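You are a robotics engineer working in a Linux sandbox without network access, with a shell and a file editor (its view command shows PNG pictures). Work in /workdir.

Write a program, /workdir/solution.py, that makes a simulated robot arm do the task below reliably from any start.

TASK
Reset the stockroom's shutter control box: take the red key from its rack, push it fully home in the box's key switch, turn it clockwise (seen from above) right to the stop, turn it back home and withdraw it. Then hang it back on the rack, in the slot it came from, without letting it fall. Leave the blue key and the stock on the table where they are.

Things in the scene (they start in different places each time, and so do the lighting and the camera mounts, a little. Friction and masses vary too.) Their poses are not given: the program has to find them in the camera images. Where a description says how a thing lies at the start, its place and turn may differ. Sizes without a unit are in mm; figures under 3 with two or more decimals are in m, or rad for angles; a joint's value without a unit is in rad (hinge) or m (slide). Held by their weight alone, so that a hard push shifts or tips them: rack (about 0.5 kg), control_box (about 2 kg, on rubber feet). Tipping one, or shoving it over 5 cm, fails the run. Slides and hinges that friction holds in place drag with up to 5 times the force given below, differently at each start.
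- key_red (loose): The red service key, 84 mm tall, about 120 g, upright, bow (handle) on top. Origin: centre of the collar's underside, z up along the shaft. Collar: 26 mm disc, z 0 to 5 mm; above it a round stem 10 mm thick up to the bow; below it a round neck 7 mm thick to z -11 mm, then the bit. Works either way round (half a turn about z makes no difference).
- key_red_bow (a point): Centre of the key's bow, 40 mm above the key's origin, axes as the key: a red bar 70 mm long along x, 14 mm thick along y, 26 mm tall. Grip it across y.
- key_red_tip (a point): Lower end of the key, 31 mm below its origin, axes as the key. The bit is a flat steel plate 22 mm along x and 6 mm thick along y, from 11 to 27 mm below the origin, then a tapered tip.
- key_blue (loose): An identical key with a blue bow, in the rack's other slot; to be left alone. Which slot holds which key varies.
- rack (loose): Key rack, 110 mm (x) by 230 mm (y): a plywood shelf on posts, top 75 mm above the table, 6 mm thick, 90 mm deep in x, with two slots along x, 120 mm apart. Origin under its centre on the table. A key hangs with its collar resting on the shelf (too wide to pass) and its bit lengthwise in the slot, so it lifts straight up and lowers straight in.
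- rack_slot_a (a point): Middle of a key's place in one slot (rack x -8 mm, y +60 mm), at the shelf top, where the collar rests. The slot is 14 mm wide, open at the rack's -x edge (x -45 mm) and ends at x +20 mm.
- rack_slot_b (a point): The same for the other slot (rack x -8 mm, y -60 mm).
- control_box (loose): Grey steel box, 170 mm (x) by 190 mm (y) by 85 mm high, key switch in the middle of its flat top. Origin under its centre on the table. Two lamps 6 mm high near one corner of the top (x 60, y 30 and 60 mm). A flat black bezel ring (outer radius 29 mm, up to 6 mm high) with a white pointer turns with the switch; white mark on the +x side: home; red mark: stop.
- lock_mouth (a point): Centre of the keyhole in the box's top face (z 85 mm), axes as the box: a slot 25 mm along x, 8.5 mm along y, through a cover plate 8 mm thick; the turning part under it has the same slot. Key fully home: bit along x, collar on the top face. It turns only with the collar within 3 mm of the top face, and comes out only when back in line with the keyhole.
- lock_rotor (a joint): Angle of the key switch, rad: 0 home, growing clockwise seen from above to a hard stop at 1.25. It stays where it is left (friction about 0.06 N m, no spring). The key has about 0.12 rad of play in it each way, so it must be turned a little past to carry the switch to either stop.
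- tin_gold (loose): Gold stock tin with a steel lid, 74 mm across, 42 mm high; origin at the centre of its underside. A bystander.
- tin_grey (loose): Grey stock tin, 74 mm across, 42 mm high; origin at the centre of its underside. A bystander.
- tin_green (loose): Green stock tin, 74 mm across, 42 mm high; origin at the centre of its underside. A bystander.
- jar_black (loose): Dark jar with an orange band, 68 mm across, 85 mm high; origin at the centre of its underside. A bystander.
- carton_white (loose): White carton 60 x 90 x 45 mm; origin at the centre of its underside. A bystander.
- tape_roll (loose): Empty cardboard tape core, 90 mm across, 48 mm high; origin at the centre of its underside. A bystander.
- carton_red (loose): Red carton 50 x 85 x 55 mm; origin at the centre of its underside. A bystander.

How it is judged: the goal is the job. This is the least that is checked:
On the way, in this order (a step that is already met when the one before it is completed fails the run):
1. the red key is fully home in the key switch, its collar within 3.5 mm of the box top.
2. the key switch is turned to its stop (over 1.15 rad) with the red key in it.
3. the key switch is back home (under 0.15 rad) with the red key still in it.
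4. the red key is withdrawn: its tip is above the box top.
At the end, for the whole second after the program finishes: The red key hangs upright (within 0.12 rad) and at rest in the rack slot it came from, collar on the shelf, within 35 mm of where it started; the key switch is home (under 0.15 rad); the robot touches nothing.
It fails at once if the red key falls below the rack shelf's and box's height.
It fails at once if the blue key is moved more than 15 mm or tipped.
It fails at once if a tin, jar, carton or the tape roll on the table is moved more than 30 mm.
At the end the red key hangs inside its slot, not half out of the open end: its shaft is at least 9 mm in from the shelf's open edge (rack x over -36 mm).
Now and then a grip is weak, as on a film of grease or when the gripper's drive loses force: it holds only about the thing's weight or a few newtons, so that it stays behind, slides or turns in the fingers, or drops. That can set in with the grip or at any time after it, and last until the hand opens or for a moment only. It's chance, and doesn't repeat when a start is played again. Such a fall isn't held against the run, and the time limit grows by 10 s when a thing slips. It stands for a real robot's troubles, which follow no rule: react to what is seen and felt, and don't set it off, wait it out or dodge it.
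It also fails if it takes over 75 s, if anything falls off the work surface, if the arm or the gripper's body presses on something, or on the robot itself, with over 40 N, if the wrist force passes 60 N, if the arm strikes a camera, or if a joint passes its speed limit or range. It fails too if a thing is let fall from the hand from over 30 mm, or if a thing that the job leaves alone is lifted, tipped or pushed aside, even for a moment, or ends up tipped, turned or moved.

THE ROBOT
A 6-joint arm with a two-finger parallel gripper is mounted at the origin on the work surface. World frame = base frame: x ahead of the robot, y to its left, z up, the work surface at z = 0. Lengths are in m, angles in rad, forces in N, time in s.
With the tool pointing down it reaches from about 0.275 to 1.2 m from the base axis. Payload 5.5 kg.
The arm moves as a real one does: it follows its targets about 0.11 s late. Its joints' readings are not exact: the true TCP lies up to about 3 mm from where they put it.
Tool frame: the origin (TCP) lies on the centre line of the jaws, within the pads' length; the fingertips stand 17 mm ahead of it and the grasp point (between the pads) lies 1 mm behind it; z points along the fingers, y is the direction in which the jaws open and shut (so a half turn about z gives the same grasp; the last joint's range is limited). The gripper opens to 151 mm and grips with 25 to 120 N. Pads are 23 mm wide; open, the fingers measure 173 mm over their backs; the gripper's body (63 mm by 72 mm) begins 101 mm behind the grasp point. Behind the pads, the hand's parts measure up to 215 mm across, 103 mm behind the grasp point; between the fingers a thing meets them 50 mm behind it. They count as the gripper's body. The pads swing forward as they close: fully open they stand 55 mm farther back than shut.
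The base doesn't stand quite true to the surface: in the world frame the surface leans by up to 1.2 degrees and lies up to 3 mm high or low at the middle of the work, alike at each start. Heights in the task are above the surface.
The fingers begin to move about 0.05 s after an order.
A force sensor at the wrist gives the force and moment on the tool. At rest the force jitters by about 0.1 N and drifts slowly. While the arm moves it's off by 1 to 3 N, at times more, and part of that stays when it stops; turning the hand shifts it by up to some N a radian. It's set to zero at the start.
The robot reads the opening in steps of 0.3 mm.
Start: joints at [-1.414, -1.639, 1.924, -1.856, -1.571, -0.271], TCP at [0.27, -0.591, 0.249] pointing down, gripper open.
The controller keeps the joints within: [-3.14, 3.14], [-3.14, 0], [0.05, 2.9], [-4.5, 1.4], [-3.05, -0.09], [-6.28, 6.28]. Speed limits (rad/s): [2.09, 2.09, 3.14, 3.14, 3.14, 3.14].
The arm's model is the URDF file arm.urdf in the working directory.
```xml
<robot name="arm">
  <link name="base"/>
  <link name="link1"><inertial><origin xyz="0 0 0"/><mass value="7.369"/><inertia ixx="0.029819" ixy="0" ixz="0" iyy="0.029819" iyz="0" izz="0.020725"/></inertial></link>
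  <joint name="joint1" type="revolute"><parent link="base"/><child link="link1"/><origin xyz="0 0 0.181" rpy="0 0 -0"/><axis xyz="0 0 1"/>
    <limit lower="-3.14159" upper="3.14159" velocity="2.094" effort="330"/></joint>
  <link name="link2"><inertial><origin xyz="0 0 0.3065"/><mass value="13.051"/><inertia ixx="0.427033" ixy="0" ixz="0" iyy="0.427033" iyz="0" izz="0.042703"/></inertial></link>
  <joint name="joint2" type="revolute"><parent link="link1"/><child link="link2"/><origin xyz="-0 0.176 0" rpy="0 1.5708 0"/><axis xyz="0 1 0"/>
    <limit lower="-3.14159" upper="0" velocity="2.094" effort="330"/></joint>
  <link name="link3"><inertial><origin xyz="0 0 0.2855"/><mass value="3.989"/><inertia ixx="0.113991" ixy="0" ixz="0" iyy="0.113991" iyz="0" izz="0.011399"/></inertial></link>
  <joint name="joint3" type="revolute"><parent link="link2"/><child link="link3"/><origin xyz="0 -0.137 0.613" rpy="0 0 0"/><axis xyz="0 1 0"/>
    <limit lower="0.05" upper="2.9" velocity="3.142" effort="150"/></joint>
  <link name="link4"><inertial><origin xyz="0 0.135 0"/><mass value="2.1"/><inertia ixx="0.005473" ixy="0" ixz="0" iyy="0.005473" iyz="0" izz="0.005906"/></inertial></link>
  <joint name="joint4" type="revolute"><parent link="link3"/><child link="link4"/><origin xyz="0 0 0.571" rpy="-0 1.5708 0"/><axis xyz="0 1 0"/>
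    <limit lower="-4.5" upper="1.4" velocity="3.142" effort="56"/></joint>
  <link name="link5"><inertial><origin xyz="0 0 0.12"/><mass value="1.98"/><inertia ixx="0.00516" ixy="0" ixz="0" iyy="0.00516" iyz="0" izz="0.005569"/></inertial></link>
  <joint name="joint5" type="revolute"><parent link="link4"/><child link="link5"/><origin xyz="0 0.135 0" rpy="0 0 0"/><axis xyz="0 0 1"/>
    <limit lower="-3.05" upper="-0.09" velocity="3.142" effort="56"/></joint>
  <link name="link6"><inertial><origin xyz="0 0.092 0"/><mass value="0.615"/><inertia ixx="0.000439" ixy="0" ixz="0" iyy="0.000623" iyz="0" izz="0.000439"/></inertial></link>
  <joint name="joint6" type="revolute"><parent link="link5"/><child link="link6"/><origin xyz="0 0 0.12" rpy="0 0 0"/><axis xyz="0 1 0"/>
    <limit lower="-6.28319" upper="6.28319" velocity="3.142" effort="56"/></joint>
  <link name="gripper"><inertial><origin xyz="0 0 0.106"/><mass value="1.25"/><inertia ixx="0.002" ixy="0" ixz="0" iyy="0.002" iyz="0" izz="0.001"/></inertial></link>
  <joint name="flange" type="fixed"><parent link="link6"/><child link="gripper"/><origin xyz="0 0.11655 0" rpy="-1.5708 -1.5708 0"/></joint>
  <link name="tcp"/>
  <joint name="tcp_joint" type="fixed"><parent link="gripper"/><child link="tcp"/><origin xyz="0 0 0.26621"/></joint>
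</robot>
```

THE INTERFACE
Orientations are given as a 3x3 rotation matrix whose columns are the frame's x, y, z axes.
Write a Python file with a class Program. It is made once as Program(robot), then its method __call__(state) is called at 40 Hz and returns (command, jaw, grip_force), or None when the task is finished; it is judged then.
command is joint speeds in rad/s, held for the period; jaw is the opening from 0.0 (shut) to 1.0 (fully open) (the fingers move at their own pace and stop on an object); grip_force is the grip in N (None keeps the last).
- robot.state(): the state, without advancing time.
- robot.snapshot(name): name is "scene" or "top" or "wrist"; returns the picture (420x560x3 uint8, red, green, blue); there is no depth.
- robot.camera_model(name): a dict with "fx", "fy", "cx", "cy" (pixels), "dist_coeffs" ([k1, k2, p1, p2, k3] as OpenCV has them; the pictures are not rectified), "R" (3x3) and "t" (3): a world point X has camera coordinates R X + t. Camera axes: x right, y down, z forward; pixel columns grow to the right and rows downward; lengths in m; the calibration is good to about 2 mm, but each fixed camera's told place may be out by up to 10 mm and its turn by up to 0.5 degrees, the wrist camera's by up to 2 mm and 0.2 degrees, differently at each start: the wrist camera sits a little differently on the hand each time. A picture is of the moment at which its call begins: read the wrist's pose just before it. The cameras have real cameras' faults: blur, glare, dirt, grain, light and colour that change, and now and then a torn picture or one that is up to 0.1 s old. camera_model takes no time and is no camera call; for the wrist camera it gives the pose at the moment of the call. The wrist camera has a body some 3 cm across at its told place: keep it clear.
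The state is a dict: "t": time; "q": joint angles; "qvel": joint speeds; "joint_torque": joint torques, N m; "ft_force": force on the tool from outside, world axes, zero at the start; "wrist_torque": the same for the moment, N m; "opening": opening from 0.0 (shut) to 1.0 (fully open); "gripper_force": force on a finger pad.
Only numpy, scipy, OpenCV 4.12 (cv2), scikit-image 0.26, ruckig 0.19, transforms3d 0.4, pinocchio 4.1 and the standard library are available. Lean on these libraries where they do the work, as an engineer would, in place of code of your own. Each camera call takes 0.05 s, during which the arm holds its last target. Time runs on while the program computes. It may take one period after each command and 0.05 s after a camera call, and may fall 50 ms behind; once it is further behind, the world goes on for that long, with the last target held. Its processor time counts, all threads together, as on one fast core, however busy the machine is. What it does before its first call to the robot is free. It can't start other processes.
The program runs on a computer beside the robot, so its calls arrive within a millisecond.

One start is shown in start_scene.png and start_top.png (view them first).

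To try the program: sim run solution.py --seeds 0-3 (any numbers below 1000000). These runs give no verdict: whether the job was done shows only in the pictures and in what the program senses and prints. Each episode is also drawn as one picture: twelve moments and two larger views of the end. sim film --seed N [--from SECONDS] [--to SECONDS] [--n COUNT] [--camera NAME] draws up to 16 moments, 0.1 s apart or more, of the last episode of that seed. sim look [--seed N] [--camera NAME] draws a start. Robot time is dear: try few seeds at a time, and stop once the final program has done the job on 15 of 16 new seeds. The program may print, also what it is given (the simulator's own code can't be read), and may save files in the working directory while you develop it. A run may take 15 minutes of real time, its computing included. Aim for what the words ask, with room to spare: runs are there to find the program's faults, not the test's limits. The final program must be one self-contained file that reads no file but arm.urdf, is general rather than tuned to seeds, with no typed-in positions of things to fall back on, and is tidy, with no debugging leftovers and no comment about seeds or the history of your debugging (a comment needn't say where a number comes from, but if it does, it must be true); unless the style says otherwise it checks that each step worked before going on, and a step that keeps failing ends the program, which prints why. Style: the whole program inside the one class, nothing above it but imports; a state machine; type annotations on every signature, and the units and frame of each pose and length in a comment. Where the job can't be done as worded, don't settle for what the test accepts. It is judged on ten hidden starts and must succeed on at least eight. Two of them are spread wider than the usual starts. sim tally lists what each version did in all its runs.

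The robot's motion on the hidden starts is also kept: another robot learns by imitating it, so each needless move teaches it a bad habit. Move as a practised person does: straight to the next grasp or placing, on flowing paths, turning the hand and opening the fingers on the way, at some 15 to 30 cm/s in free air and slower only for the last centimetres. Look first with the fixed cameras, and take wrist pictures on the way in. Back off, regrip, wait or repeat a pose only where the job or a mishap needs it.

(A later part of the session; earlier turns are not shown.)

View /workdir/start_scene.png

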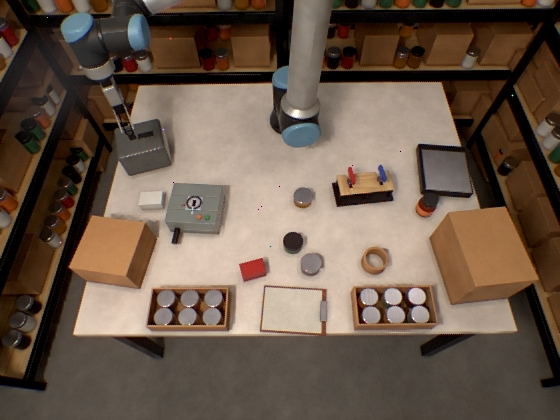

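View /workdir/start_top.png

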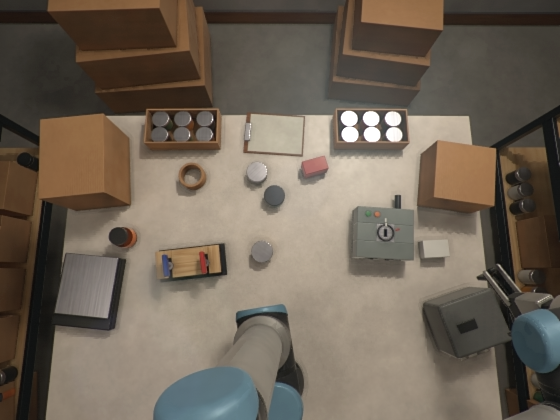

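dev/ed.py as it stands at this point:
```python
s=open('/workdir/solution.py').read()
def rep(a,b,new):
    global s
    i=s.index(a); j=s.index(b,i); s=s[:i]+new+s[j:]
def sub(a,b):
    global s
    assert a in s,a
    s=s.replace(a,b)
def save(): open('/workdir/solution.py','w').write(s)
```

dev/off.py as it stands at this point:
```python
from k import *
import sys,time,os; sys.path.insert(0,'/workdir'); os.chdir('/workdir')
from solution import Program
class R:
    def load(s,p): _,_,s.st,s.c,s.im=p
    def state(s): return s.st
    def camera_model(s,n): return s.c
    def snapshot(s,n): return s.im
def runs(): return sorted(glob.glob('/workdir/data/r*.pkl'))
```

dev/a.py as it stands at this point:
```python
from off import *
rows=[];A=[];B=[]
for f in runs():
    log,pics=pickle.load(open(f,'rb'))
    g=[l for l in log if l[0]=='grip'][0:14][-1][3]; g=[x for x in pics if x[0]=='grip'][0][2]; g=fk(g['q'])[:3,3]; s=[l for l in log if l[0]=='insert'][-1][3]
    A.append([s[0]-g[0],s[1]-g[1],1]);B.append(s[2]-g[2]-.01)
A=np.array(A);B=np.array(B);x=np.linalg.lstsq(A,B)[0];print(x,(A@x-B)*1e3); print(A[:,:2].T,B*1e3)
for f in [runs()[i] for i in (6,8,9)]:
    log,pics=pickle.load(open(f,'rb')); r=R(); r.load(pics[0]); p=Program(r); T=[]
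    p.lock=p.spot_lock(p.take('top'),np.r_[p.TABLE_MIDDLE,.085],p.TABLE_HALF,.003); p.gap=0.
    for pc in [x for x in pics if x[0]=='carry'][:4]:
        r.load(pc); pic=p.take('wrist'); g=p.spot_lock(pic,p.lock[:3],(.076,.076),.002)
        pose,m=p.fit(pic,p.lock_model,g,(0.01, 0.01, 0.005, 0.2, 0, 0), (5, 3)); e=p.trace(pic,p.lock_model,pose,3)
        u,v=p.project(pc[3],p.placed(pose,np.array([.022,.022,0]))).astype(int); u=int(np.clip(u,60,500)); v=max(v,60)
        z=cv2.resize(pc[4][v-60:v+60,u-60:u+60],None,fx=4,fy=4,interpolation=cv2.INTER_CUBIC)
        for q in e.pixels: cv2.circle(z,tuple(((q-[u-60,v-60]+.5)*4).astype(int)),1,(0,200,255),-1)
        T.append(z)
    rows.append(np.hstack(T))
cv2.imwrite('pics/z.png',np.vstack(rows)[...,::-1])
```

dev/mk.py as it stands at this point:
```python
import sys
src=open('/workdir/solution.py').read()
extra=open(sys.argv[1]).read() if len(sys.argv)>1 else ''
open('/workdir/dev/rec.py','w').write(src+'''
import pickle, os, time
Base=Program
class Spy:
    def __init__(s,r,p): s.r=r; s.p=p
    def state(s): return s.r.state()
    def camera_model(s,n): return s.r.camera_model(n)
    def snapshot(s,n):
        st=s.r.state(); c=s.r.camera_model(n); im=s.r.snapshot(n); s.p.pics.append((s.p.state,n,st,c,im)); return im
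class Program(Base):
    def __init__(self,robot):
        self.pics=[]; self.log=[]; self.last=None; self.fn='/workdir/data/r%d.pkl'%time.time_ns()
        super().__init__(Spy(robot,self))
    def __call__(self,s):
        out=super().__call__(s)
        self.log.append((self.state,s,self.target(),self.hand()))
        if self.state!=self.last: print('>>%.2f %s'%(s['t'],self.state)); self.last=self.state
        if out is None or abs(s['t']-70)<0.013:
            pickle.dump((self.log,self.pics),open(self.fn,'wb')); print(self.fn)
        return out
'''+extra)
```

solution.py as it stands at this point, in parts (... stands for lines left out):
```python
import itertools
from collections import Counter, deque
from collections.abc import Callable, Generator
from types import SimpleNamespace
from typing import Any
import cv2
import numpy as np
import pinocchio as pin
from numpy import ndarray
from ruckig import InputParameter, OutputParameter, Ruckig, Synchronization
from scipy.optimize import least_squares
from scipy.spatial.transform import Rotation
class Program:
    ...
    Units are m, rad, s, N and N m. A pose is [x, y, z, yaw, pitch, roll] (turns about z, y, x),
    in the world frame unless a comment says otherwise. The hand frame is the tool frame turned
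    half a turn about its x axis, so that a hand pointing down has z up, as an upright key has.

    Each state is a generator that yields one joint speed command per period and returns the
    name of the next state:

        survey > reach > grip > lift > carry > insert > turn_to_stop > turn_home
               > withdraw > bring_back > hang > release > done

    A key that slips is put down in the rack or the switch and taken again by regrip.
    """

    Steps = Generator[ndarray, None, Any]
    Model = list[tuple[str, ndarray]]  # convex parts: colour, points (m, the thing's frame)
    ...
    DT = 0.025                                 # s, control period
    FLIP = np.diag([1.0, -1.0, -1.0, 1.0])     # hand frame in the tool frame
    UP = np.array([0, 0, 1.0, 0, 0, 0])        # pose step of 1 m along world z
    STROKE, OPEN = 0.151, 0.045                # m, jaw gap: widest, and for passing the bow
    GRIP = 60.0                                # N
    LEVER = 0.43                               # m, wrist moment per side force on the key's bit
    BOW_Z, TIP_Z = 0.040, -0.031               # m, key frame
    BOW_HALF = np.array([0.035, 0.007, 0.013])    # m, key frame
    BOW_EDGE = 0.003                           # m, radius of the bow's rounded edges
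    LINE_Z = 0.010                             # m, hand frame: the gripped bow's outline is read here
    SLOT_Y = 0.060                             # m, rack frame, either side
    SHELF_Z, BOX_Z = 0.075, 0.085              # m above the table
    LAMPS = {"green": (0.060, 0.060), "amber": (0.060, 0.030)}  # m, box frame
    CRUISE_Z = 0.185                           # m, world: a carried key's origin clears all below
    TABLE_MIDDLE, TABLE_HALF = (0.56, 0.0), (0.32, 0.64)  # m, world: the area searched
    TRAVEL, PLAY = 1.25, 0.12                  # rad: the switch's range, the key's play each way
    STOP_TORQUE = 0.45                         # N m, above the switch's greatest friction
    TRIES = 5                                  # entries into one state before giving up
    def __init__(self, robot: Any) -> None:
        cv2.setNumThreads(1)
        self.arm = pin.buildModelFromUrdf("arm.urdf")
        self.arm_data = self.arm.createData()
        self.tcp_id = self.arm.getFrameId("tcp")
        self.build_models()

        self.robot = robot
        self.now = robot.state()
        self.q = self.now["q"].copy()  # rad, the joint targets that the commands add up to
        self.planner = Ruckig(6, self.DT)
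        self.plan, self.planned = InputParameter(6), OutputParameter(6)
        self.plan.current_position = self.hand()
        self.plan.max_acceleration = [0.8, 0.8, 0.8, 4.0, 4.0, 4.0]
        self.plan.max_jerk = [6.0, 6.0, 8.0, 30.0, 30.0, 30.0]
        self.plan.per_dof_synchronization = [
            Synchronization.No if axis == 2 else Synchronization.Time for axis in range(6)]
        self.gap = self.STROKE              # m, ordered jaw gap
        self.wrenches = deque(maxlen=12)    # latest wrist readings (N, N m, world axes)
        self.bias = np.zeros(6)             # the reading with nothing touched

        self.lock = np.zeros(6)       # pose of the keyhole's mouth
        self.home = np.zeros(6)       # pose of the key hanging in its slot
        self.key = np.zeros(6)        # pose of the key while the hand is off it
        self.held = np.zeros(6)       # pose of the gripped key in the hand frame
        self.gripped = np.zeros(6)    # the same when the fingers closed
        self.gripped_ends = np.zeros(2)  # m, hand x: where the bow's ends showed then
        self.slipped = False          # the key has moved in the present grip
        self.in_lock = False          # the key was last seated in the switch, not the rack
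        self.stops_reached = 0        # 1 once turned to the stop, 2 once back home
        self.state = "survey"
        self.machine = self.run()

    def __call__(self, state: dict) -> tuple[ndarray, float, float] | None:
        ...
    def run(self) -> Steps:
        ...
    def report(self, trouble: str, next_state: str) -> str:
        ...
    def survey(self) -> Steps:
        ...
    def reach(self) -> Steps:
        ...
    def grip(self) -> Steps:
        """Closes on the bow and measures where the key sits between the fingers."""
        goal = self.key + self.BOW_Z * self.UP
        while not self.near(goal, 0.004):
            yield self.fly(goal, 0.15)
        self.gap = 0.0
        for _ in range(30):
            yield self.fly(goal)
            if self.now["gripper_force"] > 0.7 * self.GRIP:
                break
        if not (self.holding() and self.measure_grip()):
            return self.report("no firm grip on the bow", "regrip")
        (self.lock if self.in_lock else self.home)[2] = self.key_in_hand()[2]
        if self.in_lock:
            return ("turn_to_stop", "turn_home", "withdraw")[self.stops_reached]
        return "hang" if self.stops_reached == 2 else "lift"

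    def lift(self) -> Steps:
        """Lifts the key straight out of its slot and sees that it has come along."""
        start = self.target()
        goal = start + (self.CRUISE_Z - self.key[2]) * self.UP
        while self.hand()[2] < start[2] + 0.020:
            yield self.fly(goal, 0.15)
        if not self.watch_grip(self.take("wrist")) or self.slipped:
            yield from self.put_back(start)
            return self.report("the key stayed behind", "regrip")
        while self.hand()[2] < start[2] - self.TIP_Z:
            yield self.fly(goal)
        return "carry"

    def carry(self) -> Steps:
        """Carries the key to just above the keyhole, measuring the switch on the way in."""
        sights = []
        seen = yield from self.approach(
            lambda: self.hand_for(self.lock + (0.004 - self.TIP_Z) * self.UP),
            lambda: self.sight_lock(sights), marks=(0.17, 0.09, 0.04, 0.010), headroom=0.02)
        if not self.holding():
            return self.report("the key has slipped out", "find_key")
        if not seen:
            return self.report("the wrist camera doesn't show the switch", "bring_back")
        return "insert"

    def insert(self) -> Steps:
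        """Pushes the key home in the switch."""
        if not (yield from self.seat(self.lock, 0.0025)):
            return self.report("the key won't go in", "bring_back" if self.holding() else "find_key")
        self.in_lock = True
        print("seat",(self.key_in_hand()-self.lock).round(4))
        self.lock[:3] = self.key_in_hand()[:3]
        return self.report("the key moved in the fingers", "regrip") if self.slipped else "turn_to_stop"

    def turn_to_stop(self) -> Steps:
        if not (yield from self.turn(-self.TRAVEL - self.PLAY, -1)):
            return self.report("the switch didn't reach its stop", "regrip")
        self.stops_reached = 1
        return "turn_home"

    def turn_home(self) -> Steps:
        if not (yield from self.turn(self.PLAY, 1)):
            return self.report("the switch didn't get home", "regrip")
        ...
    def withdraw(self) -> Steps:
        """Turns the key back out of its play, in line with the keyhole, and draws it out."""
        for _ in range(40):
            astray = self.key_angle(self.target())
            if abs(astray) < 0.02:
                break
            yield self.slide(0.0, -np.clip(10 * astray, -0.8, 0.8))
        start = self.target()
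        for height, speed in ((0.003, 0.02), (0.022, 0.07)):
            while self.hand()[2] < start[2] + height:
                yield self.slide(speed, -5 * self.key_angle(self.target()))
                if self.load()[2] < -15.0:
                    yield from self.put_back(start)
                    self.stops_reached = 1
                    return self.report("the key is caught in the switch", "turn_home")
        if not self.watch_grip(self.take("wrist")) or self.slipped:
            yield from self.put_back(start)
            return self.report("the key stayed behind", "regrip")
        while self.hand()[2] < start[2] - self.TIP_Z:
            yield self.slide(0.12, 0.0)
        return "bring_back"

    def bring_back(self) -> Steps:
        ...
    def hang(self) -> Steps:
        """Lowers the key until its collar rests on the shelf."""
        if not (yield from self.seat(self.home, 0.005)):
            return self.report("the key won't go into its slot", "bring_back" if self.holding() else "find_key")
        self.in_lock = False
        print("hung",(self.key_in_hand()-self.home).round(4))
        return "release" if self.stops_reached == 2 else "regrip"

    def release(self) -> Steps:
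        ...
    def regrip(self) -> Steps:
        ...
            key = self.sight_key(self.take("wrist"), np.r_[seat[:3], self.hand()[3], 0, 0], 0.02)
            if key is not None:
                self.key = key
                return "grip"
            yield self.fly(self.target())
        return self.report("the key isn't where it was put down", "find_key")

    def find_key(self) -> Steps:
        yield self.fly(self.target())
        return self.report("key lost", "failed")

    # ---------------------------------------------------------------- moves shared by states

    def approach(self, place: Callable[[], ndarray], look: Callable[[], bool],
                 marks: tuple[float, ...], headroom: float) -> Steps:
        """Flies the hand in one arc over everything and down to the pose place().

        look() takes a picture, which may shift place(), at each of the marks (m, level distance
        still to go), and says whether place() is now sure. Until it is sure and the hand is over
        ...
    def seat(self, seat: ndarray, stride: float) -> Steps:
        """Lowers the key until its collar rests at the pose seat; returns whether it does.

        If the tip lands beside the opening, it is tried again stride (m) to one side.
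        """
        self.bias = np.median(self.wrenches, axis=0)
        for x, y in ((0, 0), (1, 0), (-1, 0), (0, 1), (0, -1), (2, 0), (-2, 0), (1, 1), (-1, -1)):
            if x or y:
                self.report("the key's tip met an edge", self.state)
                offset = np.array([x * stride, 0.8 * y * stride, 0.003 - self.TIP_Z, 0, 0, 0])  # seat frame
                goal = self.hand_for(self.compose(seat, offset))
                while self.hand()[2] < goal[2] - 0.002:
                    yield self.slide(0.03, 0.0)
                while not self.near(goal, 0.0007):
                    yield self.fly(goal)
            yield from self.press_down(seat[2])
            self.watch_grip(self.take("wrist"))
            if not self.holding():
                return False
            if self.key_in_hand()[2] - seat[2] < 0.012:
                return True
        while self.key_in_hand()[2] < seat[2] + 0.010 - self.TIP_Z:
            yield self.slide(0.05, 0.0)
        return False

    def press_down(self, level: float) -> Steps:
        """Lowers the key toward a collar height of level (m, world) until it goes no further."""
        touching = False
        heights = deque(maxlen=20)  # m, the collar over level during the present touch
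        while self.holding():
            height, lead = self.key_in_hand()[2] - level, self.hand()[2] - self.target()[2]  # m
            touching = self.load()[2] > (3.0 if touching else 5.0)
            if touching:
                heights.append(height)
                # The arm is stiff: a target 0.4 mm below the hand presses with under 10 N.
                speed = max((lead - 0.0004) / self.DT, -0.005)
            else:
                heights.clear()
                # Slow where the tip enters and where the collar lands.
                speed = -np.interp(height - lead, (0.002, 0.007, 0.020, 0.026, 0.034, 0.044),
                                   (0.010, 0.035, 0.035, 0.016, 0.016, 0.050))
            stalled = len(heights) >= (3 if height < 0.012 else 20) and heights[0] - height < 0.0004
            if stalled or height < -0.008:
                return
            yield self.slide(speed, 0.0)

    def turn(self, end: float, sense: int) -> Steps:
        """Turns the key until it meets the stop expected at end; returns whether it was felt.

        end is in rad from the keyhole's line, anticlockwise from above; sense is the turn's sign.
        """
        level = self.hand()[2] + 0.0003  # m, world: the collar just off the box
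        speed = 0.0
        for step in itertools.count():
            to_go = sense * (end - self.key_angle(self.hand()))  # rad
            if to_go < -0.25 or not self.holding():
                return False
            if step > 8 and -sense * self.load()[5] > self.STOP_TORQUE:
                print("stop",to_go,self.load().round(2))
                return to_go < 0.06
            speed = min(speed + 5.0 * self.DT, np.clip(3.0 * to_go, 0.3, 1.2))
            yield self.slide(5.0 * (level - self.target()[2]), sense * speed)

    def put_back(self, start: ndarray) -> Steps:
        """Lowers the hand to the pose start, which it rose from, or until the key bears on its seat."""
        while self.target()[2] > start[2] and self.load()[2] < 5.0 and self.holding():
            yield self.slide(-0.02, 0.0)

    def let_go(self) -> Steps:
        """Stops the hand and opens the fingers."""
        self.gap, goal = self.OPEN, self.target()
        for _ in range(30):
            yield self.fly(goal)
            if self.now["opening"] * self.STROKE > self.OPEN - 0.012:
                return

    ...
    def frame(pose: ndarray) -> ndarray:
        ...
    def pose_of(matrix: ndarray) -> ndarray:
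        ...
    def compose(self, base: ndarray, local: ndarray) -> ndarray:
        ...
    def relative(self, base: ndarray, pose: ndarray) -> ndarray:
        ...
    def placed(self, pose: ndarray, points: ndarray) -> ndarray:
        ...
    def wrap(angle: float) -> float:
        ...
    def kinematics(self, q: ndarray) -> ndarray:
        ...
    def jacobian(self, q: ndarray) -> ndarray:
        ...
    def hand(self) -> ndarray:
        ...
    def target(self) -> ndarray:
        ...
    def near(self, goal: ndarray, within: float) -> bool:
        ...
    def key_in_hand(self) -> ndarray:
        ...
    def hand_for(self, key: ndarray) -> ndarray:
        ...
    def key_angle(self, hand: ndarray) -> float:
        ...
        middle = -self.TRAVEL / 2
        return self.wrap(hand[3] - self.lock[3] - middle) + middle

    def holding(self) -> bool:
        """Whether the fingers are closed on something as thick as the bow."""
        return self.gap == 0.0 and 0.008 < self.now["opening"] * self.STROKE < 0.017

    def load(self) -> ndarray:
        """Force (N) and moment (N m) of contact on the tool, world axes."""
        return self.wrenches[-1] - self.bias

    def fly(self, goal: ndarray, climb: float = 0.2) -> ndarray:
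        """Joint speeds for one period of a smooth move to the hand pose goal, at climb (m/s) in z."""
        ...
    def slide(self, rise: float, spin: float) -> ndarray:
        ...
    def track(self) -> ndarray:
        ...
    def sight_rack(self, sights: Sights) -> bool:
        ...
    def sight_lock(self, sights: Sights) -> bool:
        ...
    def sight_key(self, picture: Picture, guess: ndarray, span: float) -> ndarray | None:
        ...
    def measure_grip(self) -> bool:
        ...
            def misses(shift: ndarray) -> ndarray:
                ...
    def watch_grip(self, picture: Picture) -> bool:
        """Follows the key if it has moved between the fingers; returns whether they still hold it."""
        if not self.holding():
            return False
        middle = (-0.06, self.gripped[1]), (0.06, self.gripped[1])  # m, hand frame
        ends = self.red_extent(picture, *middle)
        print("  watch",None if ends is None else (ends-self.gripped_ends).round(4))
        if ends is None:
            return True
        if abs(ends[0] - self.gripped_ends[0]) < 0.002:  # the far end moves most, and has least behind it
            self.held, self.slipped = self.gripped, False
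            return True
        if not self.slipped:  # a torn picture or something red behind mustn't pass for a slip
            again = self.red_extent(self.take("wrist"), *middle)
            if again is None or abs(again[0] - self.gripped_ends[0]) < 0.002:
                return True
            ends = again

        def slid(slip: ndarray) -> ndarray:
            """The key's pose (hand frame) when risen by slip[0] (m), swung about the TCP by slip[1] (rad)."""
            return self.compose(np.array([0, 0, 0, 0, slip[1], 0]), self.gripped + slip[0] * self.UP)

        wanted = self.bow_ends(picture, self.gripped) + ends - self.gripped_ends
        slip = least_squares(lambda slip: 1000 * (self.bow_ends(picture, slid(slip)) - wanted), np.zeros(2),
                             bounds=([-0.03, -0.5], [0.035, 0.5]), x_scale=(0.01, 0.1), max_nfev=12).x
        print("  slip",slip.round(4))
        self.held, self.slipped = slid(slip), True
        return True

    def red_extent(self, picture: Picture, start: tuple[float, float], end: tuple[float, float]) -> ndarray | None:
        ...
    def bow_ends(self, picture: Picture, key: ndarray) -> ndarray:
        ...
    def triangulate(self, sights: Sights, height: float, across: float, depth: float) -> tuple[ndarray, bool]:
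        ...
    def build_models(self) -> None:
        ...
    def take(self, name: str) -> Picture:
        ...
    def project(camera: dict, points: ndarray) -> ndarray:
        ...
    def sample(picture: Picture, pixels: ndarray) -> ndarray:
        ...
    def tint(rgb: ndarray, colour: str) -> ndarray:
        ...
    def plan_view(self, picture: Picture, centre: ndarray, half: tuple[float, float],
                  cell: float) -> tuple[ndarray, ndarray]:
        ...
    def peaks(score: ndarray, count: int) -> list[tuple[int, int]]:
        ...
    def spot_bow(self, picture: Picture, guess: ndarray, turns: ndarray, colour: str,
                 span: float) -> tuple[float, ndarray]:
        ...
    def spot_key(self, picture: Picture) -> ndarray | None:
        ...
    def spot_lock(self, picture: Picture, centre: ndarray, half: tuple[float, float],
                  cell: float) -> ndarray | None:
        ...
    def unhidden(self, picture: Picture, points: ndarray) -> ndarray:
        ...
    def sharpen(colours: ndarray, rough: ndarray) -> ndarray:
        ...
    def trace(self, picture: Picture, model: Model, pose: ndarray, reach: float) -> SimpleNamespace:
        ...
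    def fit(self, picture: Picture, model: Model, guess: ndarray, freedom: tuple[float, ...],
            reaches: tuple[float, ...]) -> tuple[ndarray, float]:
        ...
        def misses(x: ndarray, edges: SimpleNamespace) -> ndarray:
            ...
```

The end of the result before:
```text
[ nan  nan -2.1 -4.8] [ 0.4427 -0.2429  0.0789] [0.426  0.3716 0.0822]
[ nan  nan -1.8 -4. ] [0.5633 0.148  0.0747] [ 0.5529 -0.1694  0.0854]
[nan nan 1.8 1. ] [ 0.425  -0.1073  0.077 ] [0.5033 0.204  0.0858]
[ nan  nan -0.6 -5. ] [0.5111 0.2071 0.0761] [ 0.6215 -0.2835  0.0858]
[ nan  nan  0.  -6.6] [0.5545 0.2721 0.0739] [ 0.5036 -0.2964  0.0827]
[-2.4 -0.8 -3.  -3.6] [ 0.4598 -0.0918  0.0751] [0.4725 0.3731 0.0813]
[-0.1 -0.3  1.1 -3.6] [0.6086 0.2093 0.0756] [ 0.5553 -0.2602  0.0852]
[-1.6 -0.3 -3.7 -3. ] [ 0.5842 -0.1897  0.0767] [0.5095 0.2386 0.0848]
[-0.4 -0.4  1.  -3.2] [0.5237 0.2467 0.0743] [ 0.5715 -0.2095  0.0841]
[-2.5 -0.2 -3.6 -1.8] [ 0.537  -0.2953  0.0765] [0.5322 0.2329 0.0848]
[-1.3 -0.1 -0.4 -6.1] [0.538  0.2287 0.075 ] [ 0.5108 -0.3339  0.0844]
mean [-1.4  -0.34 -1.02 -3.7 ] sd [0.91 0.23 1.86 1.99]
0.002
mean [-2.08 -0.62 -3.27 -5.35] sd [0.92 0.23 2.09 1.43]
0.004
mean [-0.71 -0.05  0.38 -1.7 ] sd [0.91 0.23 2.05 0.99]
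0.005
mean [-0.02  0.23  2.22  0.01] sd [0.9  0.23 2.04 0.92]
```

```bash
cd /workdir/dev; python - <<'E'
from ed import *
sub("BOW_EDGE = 0.003","BOW_EDGE = 0.004")
sub("(0.010, 0.035, 0.035, 0.016, 0.016, 0.050)","(0.012, 0.045, 0.045, 0.020, 0.020, 0.060)")
rep("    def find_key","    # ---------------------------------------------------------------- moves",'''    def find_key(self) -> Steps:
        for _ in range(80):
            yield self.fly(self.target())
        self.take("wrist"); self.take("top"); self.take("scene")
        return self.report("key lost", "failed")

''')
save()
E
cat > x_cap.py <<'E'
    def insert(self):
        self.bias = np.median(self.wrenches, axis=0)
        for x,y in ((0,0),(3,0),(-4,0),(4.5,0),(-6,0),(0,2),(0,-2.5),(0,3),(3,2)):
            goal=self.hand_for(self.compose(self.lock,np.array([x*1e-3,y*1e-3,.035,0,0,0])))
            while self.hand()[2]<goal[2]-.003: yield self.slide(.06,0.)
            while not self.near(goal,.0005): yield self.fly(goal)
            t=self.now['t']; F=0
            for c in self.press_down(self.lock[2]):
                F=max(F,np.linalg.norm(self.load()[:3])); yield c
            print('CAP',x,y,(self.relative(self.lock,self.key_in_hand())[:3]*1e3).round(1),round(self.now['t']-t,2),round(F,1))
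        return (yield from super().insert())
    def __call__(self,s,base=__call__):
        out=base(self,s)
        if out and self.state=='bring_back':
            self.n=getattr(self,'n',0)+1
            if 50<self.n<60: out=(out[0],0.15,out[2])
        return out
E
cat > x_stay.py <<'E'
    def __call__(self,s,base=__call__):
        out=base(self,s)
        self.seen=getattr(self,'seen',set())
        if self.state=='regrip' and getattr(self,'weak',None): self.seen.add(self.weak); self.weak=None
        if self.state in('lift','turn_to_stop','withdraw') and self.state not in self.seen: self.weak=self.state
        if out and getattr(self,'weak',None):
            out=(out[0],{'turn_to_stop':.02}.get(self.weak,0.0145)/.151 if self.weak!='turn_to_stop' or self.key_angle(self.hand())<-.5 else 0.,out[2])
        return out
E
cd ..; python dev/mk.py dev/x_cap.py; sim run dev/rec.py --seeds 7 | grep -v -e stands -e kept;  python dev/mk.py dev/x_stay.py; sim run dev/rec.py --seeds 11 | grep -v -e kept
```

```text
seed 7: ran (40.1 s)
  peaks (forces smoothed over 0.04 s; joint_speed as a share of its limit): {'wrist_N': 12.55, 'joint_speed': 0.38}
  printed:
    >>0.00 survey
    >>0.07 reach
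    key [ 0.5848 -0.1881  0.075  -0.2284] [ 0.5848 -0.1881  0.075  -0.2284] False
    key [ 0.5842 -0.1891  0.075  -0.2126] [ 0.5844 -0.1891  0.0759 -0.2205] True
    key [ 0.5836 -0.1894  0.075  -0.2235] [ 0.5841 -0.1896  0.0766 -0.2235] True
    key [ 0.5837 -0.1897  0.075  -0.2176] [ 0.5841 -0.1897  0.0766 -0.2176] True
    >>2.83 grip
    held [-0.0002  0.     -0.0402] [-0.0002 -0.0012] [-0.0067  0.0078] 0.0
    >>3.10 lift
      watch [0.     0.0003]
    >>3.62 carry
      watch [-0.0001  0.0003]
    lock [0.5105 0.2369 0.0873 0.2302] 0.93 [0.5102 0.2372 0.0865 0.2302] False
      watch [-0.0002  0.0003]
    lock [0.51   0.238  0.0862 0.2262] 0.97 [0.5099 0.2379 0.0856 0.2282] True
      watch [-0.0002  0.0004]
    lock [0.5097 0.2384 0.0854 0.2225] 0.95 [0.5096 0.2385 0.0851 0.2262] True
      watch [-0.0002  0.0007]
    lock [0.5095 0.2384 0.085  0.2215] 0.93 [0.5096 0.2385 0.085  0.2225] True
    >>6.12 insert
    CAP 0 0 [ 0.5 -0.  -2.3] 1.62 13.0
    CAP 3 0 [ 1.1  0.3 -2.2] 1.7 13.6
    CAP -4 0 [-2.1 -0.3 -2.3] 1.75 13.2
    CAP 4.5 0 [ 4.4  0.  27.7] 0.92 12.9
    CAP -6 0 [-2.2 -0.5 -2.3] 2.07 12.0
    CAP 0 2 [ 0.2  0.9 -2.3] 1.73 13.8
    CAP 0 -2.5 [ 0.7 -1.  -2.3] 1.75 13.7
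    CAP 0 3 [ 0.1  0.9 -2.3] 1.78 16.6
    CAP 3 2 [ 1.1  0.8 -2.2] 1.73 13.5
      watch [-0.0005 -0.0004]
    seat [ 0.0009  0.001  -0.0022 -0.     -0.0003 -0.0002]
    >>30.40 turn_to_stop
    stop -0.06003615870741852 [ 1.16 -0.64 -0.47 -0.41 -0.29  0.46]
    >>32.25 turn_home
    stop -0.05977514580697563 [-0.44 -1.09  0.52 -0.42  0.31 -0.51]
    >>34.23 withdraw
      watch [-0.0002  0.0004]
    >>35.30 bring_back
    36.6 s, bring_back: the key has slipped out
    >>36.65 find_key
    38.8 s, find_key: key lost
    >>38.65 failed
    /workdir/data/r1799216931961279443.pkl
seed 7 drawn, picture: /workdir/pics/film_16_7.png
1 run
seed 11: ran (28.8 s)
  peaks (forces smoothed over 0.04 s; joint_speed as a share of its limit): {'wrist_N': 10.22, 'joint_speed': 0.46}
  printed:
    >>0.00 survey
    >>0.07 reach
      stands [ 0.0116 -0.0035  0.     -0.0448] 0.91
    key [ 0.3536  0.2745  0.075  -0.2558] [ 0.3536  0.2745  0.075  -0.2558] False
      stands [ 0.      0.0001  0.     -0.0117] 0.94
    key [ 0.3536  0.2746  0.075  -0.2676] [ 0.3536  0.2746  0.0749 -0.2617] True
      stands [-0.0001  0.0008  0.     -0.0042] 0.88
    key [ 0.3535  0.2754  0.075  -0.2659] [ 0.3534  0.2753  0.0741 -0.2659] True
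      stands [ 0.0006 -0.      0.      0.0154] 0.88
    key [ 0.354   0.2753  0.075  -0.2505] [ 0.3535  0.2754  0.074  -0.2659] True
    >>4.45 grip
    held [-0.0001 -0.     -0.0401] [-0.0005 -0.0016] [-0.0075  0.0061] 0.1
    >>4.72 lift
      watch [0.0132 0.0013]
      slip [-0.0078 -0.4987]
    7.2 s, lift: the key stayed behind
    >>7.20 regrip
      stands [-0.0052 -0.0003  0.     -0.0116] 0.63
    >>7.40 grip
    held [-0.0001 -0.     -0.0401] [ 0.0039 -0.001 ] [-0.0077  0.0057] 0.3
    >>7.92 lift
      watch [-0.0001 -0.0002]
    >>8.45 carry
      watch [-0.0003 -0.0038]
    lock [ 0.4437 -0.2622  0.0838 -0.2712] 0.82 [ 0.4438 -0.262   0.0842 -0.2712] False
      watch [-0.0003 -0.    ]
    lock [ 0.4439 -0.2617  0.0835 -0.2671] 0.83 [ 0.4439 -0.2617  0.0845 -0.2692] True
      watch [-0.0003 -0.0003]
    lock [ 0.4438 -0.2612  0.0832 -0.2664] 0.87 [ 0.4439 -0.2608  0.0847 -0.2671] True
      watch [-0.0003 -0.0004]
    lock [ 0.444  -0.2609  0.0852 -0.261 ] 0.88 [ 0.4439 -0.2608  0.085  -0.2664] True
    >>11.38 insert
      watch [-0.0001 -0.0004]
    seat [ 0.0002 -0.0003  0.0009 -0.     -0.0005 -0.0004]
    >>12.72 turn_to_stop
    13.5 s, turn_to_stop: the switch didn't reach its stop
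    >>13.53 regrip
      stands [0.0004 0.0024 0.     0.3626] 0.9
    >>13.68 grip
    held [-0.0001  0.     -0.0401] [0.0007 0.0015] [-0.0077  0.0063] 0.1
    >>15.00 turn_to_stop
    stop -0.05572967939424833 [ 1.28  1.58  1.94  0.41 -0.66  0.45]
    >>16.45 turn_home
    stop -0.06077396810880409 [-0.34 -2.03 -1.27 -0.82  0.2  -0.47]
    >>18.43 withdraw
      watch [0.0144 0.0038]
      slip [-0.0119 -0.3876]
    20.9 s, withdraw: the key stayed behind
    >>20.95 regrip
      stands [ 0.0012 -0.0001  0.      0.0068] 0.84
    >>21.15 grip
    held [ 0.0001 -0.     -0.0401] [-0.0011 -0.002 ] [-0.0074  0.0064] 0.1
    >>21.48 withdraw
      watch [-0.0004  0.0004]
    >>22.30 bring_back
      watch [ 0.0003 -0.0033]
    >>25.10 hang
      watch [0.0003 0.    ]
    hung [ 0.0004  0.0001 -0.0002  0.     -0.0006  0.0004]
    >>26.55 release
      stands [ 0.0007 -0.0007  0.      0.009 ] 0.8
    >>27.45 done
    /workdir/data/r1799216984407180902.pkl
seed 11 drawn, picture: /workdir/pics/film_17_11.png
1 run
```

```bash
cd /workdir/dev; cat > a.py <<'E'
from off import *
log,pics=pickle.load(open(runs()[-2],'rb'))
cv2.imwrite('pics/m.png',np.hstack([p[4] for p in pics[-3:]])[...,::-1])
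E
python a.py; cd ..; sim film --seed 7 --from 36.4 --to 38 --n 8 --camera wrist
```

View /workdir/pics/m.png

View /workdir/pics/film_16_7.png

```text
picture: /workdir/pics/part_0_7.png
```

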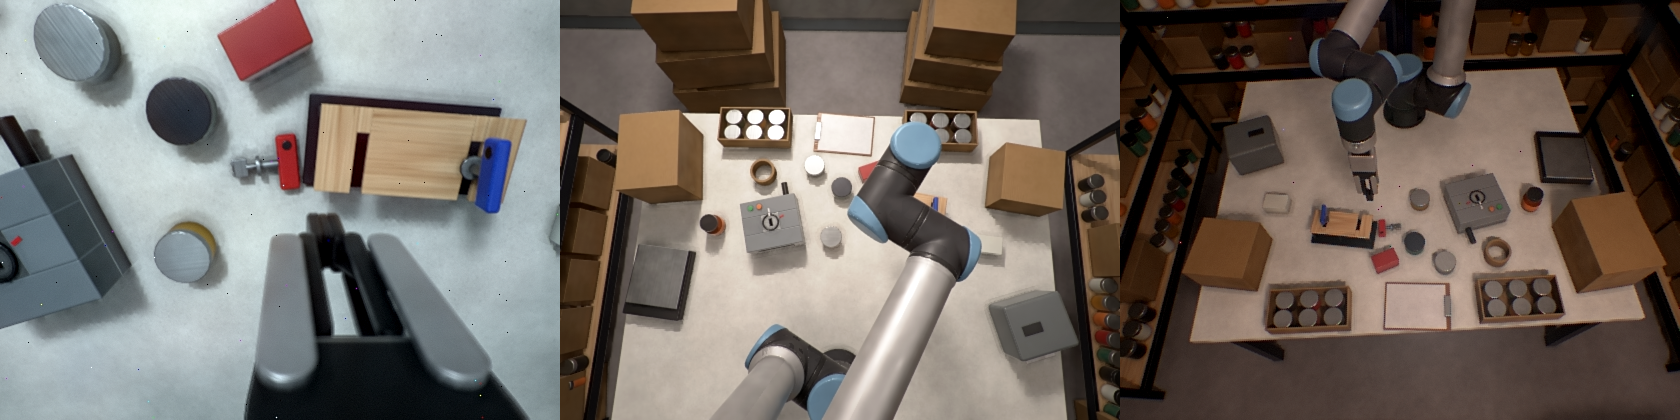

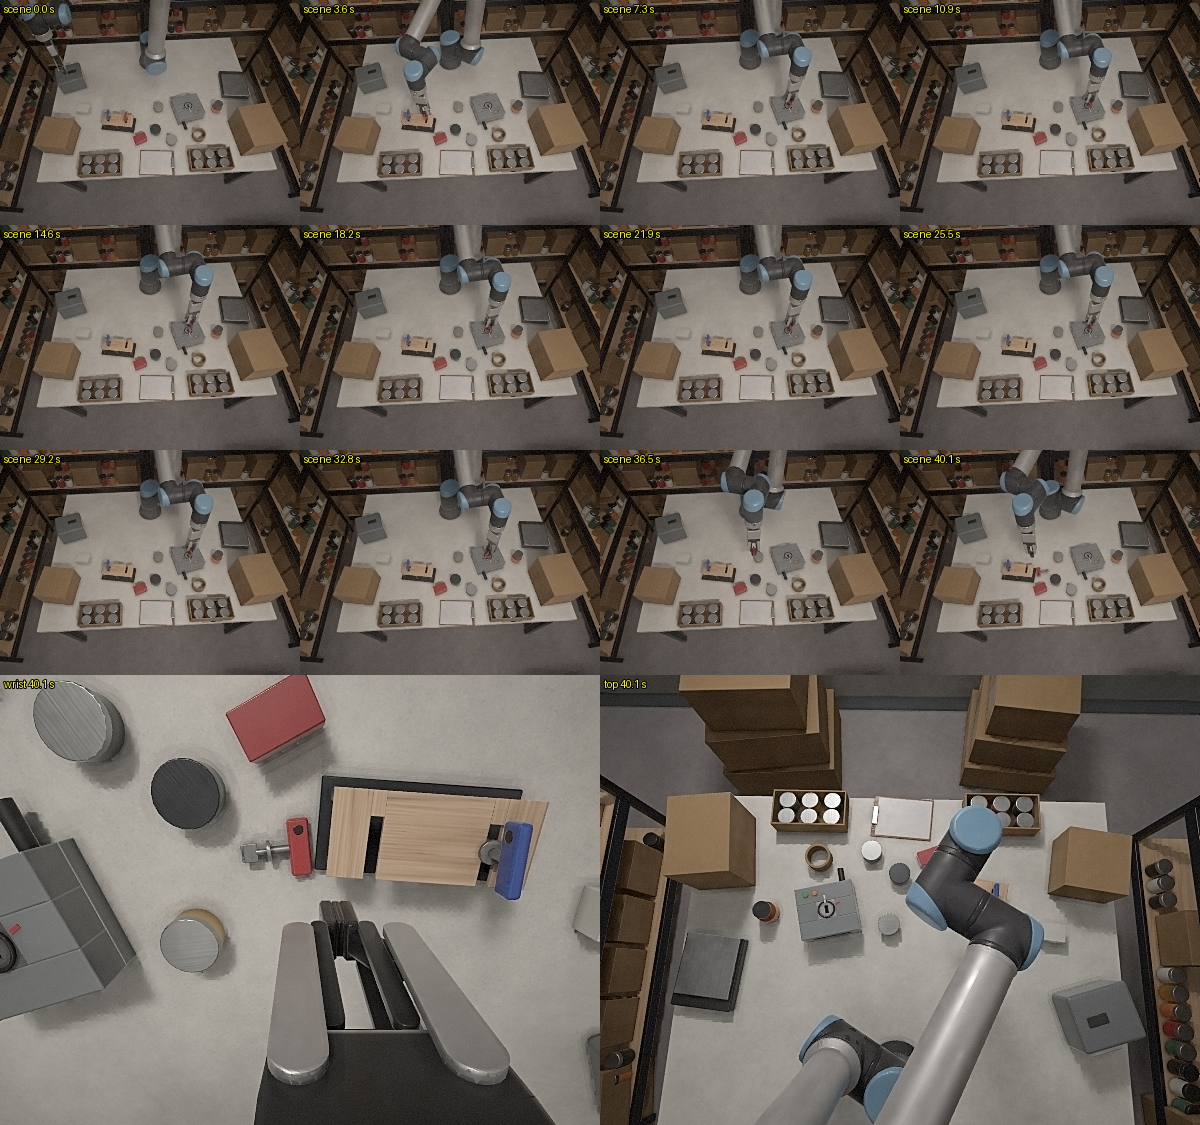

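```bash
cd /workdir/dev; python - <<'E'
import ed,re
from ed import *
ed.s=re.sub(r'\n +print\("[^\n]*','',ed.s)
rep("        wanted = self.bow_ends(picture, self.gripped)","        self.held, self.slipped = slid",'''        def misses(slip: ndarray) -> ndarray:
            shift = self.bow_ends(picture, slid(slip)) - self.bow_ends(picture, self.gripped)  # m, hand x
            return np.r_[(shift - ends + self.gripped_ends) / (0.0004, 0.002), slip / (0.02, 0.04)]

        slip = least_squares(misses, np.zeros(2), x_scale=(0.01, 0.1), max_nfev=12).x
''')
rep("    def put_back","    def let_go",'''    def put_back(self, start: ndarray) -> Steps:
        """Lowers the hand to the pose start, which it rose from, or until the key bears on its seat."""
        while self.holding() and not self.near(start, 0.003) and self.load()[2] < 8.0:
            yield self.fly(start, 0.03)

''')
sub('''        self.gap = 0.0
        for _ in range(30):
            yield self.fly(goal)
            if self.now["gripper_force"] > 0.7 * self.GRIP:
                break
        if not (self.holding() and self.measure_grip()):''','''        self.gap, self.bias = 0.0, np.median(self.wrenches, axis=0)
        for _ in range(20):
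            yield self.fly(goal)
            if self.firm():
                break
        if not (self.firm() and self.measure_grip()):''')
sub('''    def load(self)''','''    def firm(self) -> bool:
        """Whether the fingers also press on it about as hard as ordered."""
        return self.holding() and self.now["gripper_force"] > 0.7 * self.GRIP

    def load(self)''')
ed.s=ed.s.replace('''if not self.watch_grip(self.take("wrist")) or self.slipped:
            yield from self.put_back(start)
            return self.report("the key stayed behind", "regrip")''','''if not self.watch_grip(self.take("wrist")) or self.slipped or not self.firm():
            yield from self.put_back(start)
            return self.report("the grip is giving way", "regrip")''')
rep("    def insert","    def turn_to_stop",'''    def insert(self) -> Steps:
        """Pushes the key home in the switch."""
        seated = yield from self.seat(self.lock)
        if not seated and self.holding():
            return self.report("the key won't go in", "bring_back")
        self.in_lock = True
        if seated:
            self.lock[:3] = self.key_in_hand()[:3]
        if self.slipped or not self.firm():
            return self.report("the grip has given way", "regrip")
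        return "turn_to_stop"

''')
rep("        if not (yield from self.seat(self.home","        self.in_lock = False",'''        seated = yield from self.seat(self.home)
        if not seated and self.holding():
            return self.report("the key won't go into its slot", "bring_back")
''')
rep("    def seat(","                goal = self.hand_for(self.compose(seat",'''    def seat(self, seat: ndarray) -> Steps:
        """Lowers the key until its collar rests at the pose seat; returns whether it does.

        The tapered tip takes up a few mm. If it lands beside the opening, it tries further out.
        """
        self.bias = np.median(self.wrenches, axis=0)
        for x, y in ((0, 0), (-0.005, 0), (0.005, 0), (0, 0.004), (0, -0.004)):  # m, seat frame
            if x or y:
                self.report("the key's tip met an edge", self.state)
                offset = np.array([x, y, 0.003 - self.TIP_Z, 0, 0, 0])
''')
sub("return to_go < 0.06","return to_go < 0.02")
sub("        for _ in range(80):\n            yield self.fly(self.target())\n        self.take(\"wrist\"); self.take(\"top\"); self.take(\"scene\")\n","        yield self.fly(self.target())\n")
save()
E
cat > x_std.py <<'E'
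    def seat(self,seat):
        r=yield from super().seat(seat)
        print('  seat',(self.relative(seat,self.key_in_hand())[:3]*1e3).round(1),'slip',((self.held-self.gripped)*1e3).round(0)[[0,2,4]])
        return r
    def triangulate(self,s,*a):
        o=super().triangulate(s,*a)
        if len(s)>=4 and (len(s)>4 or not o[1]): print('  extra looks',len(s),o[1])
        return o
    def watch_grip(self,p):
        r=super().watch_grip(p)
        if self.slipped: print('  slipped %.2f'%self.now['t'],((self.held-self.gripped)*1e3).round(0),self.now['gripper_force'])
        return r
E
sed -i "s/print('>>%.2f %s'%(s\['t'\],self.state)); //" mk.py; sed -i "s/print(self.fn)/print(self.fn,self.state)/" mk.py; cd ..; python dev/mk.py dev/x_std.py; sim run dev/rec.py --seeds 100-111 | grep -v -e drawn -e printed
```

```text
seed 100: ran (21.74 s, 0.09 s of it while the program computed)
  peaks (forces smoothed over 0.04 s; joint_speed as a share of its limit): {'wrist_N': 13.12, 'joint_speed': 0.38}
      seat [ 0.2 -0.2  1.2] slip [0. 0. 0.]
      seat [0.4 0.2 0.2] slip [0. 0. 0.]
    /workdir/data/r1799217090198504970.pkl done
seed 101: ran (19.58 s, 0.16 s of it while the program computed)
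  peaks (forces smoothed over 0.04 s; joint_speed as a share of its limit): {'wrist_N': 12.42, 'joint_speed': 0.38}
      seat [0.9 0.1 2.5] slip [0. 0. 0.]
      seat [-0.1 -0.2  0.2] slip [0. 0. 0.]
    /workdir/data/r1799217090614767552.pkl done
seed 102: ran (20.55 s, 0.15 s of it while the program computed)
  peaks (forces smoothed over 0.04 s; joint_speed as a share of its limit): {'wrist_N': 12.74, 'joint_speed': 0.38}
      seat [ 0.5 -0.4  0.6] slip [0. 0. 0.]
      seat [0.4 0.1 0.1] slip [0. 0. 0.]
    /workdir/data/r1799217090568672411.pkl done
seed 103: ran (17.97 s)
  peaks (forces smoothed over 0.04 s; joint_speed as a share of its limit): {'wrist_N': 14.29, 'joint_speed': 0.38}
      seat [0.9 0.3 0.5] slip [0. 0. 0.]
      seat [-0.1 -0.2  0.2] slip [0. 0. 0.]
    /workdir/data/r1799217090697522907.pkl done
seed 104: ran (20.4 s)
  peaks (forces smoothed over 0.04 s; joint_speed as a share of its limit): {'wrist_N': 19.77, 'joint_speed': 0.38}
    4.7 s, grip: no firm grip on the bow
    5.5 s, grip: no firm grip on the bow
    10.6 s, insert: the key's tip met an edge
      seat [-7.4 -1.  -8.2] slip [0. 0. 0.]
    16.4 s, turn_to_stop: the switch didn't reach its stop
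    17.6 s, turn_to_stop: the switch didn't reach its stop
    18.9 s, turn_to_stop: the switch didn't reach its stop
    19.1 s, grip: giving up: grip keeps failing
    /workdir/data/r1799217116462196900.pkl failed
seed 105: ran (20.5 s)
  peaks (forces smoothed over 0.04 s; joint_speed as a share of its limit): {'wrist_N': 10.4, 'joint_speed': 0.38}
      seat [ 0.3 -0.2 -1.2] slip [0. 0. 0.]
      seat [0.5 0.1 0.1] slip [0. 0. 0.]
    /workdir/data/r1799217119428094435.pkl done
seed 106: ran (19.21 s, 0.08 s of it while the program computed)
  peaks (forces smoothed over 0.04 s; joint_speed as a share of its limit): {'wrist_N': 16.74, 'joint_speed': 0.38}
      seat [1.  0.5 3.2] slip [0. 0. 0.]
      seat [-0.1 -0.2  0.2] slip [0. 0. 0.]
    /workdir/data/r1799217119170991805.pkl done
seed 107: ran (25.11 s, 0.43 s of it while the program computed)
  peaks (forces smoothed over 0.04 s; joint_speed as a share of its limit): {'wrist_N': 15.44, 'joint_speed': 0.38}
    4.7 s, grip: no firm grip on the bow
    5.3 s, grip: no firm grip on the bow
    10.3 s, insert: the key's tip met an edge
      seat [-5.6 -0.4 -8.2] slip [0. 0. 0.]
      seat [0.2 0.1 0.2] slip [0. 0. 0.]
    /workdir/data/r1799217121245979534.pkl done
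seed 108: ran (21.0 s, 0.05 s of it while the program computed)
  peaks (forces smoothed over 0.04 s; joint_speed as a share of its limit): {'wrist_N': 13.75, 'joint_speed': 0.38}
      seat [ 0.2 -0.2  1.5] slip [0. 0. 0.]
      seat [0.4 0.1 0.2] slip [0. 0. 0.]
    /workdir/data/r1799217147061266700.pkl done
seed 109: ran (19.52 s, 0.07 s of it while the program computed)
  peaks (forces smoothed over 0.04 s; joint_speed as a share of its limit): {'wrist_N': 12.6, 'joint_speed': 0.38}
      seat [ 0.1  0.1 -1.3] slip [0. 0. 0.]
      seat [ 0.8 -0.3  0.1] slip [0. 0. 0.]
    /workdir/data/r1799217149694934096.pkl done
seed 110: ran (19.07 s, 0.19 s of it while the program computed)
  peaks (forces smoothed over 0.04 s; joint_speed as a share of its limit): {'wrist_N': 9.09, 'joint_speed': 0.38}
      seat [0.5 0.  0.4] slip [0. 0. 0.]
      seat [ 0.3 -0.1  0.2] slip [0. 0. 0.]
    /workdir/data/r1799217151601060186.pkl done
seed 111: ran (18.59 s, 0.47 s of it while the program computed)
  peaks (forces smoothed over 0.04 s; joint_speed as a share of its limit): {'wrist_N': 18.39, 'joint_speed': 0.38}
      seat [ 0.3 -0.4  3.3] slip [0. 0. 0.]
      seat [ 0.2 -0.   0.2] slip [0. 0. 0.]
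    /workdir/data/r1799217163039130522.pkl done
12 run
```

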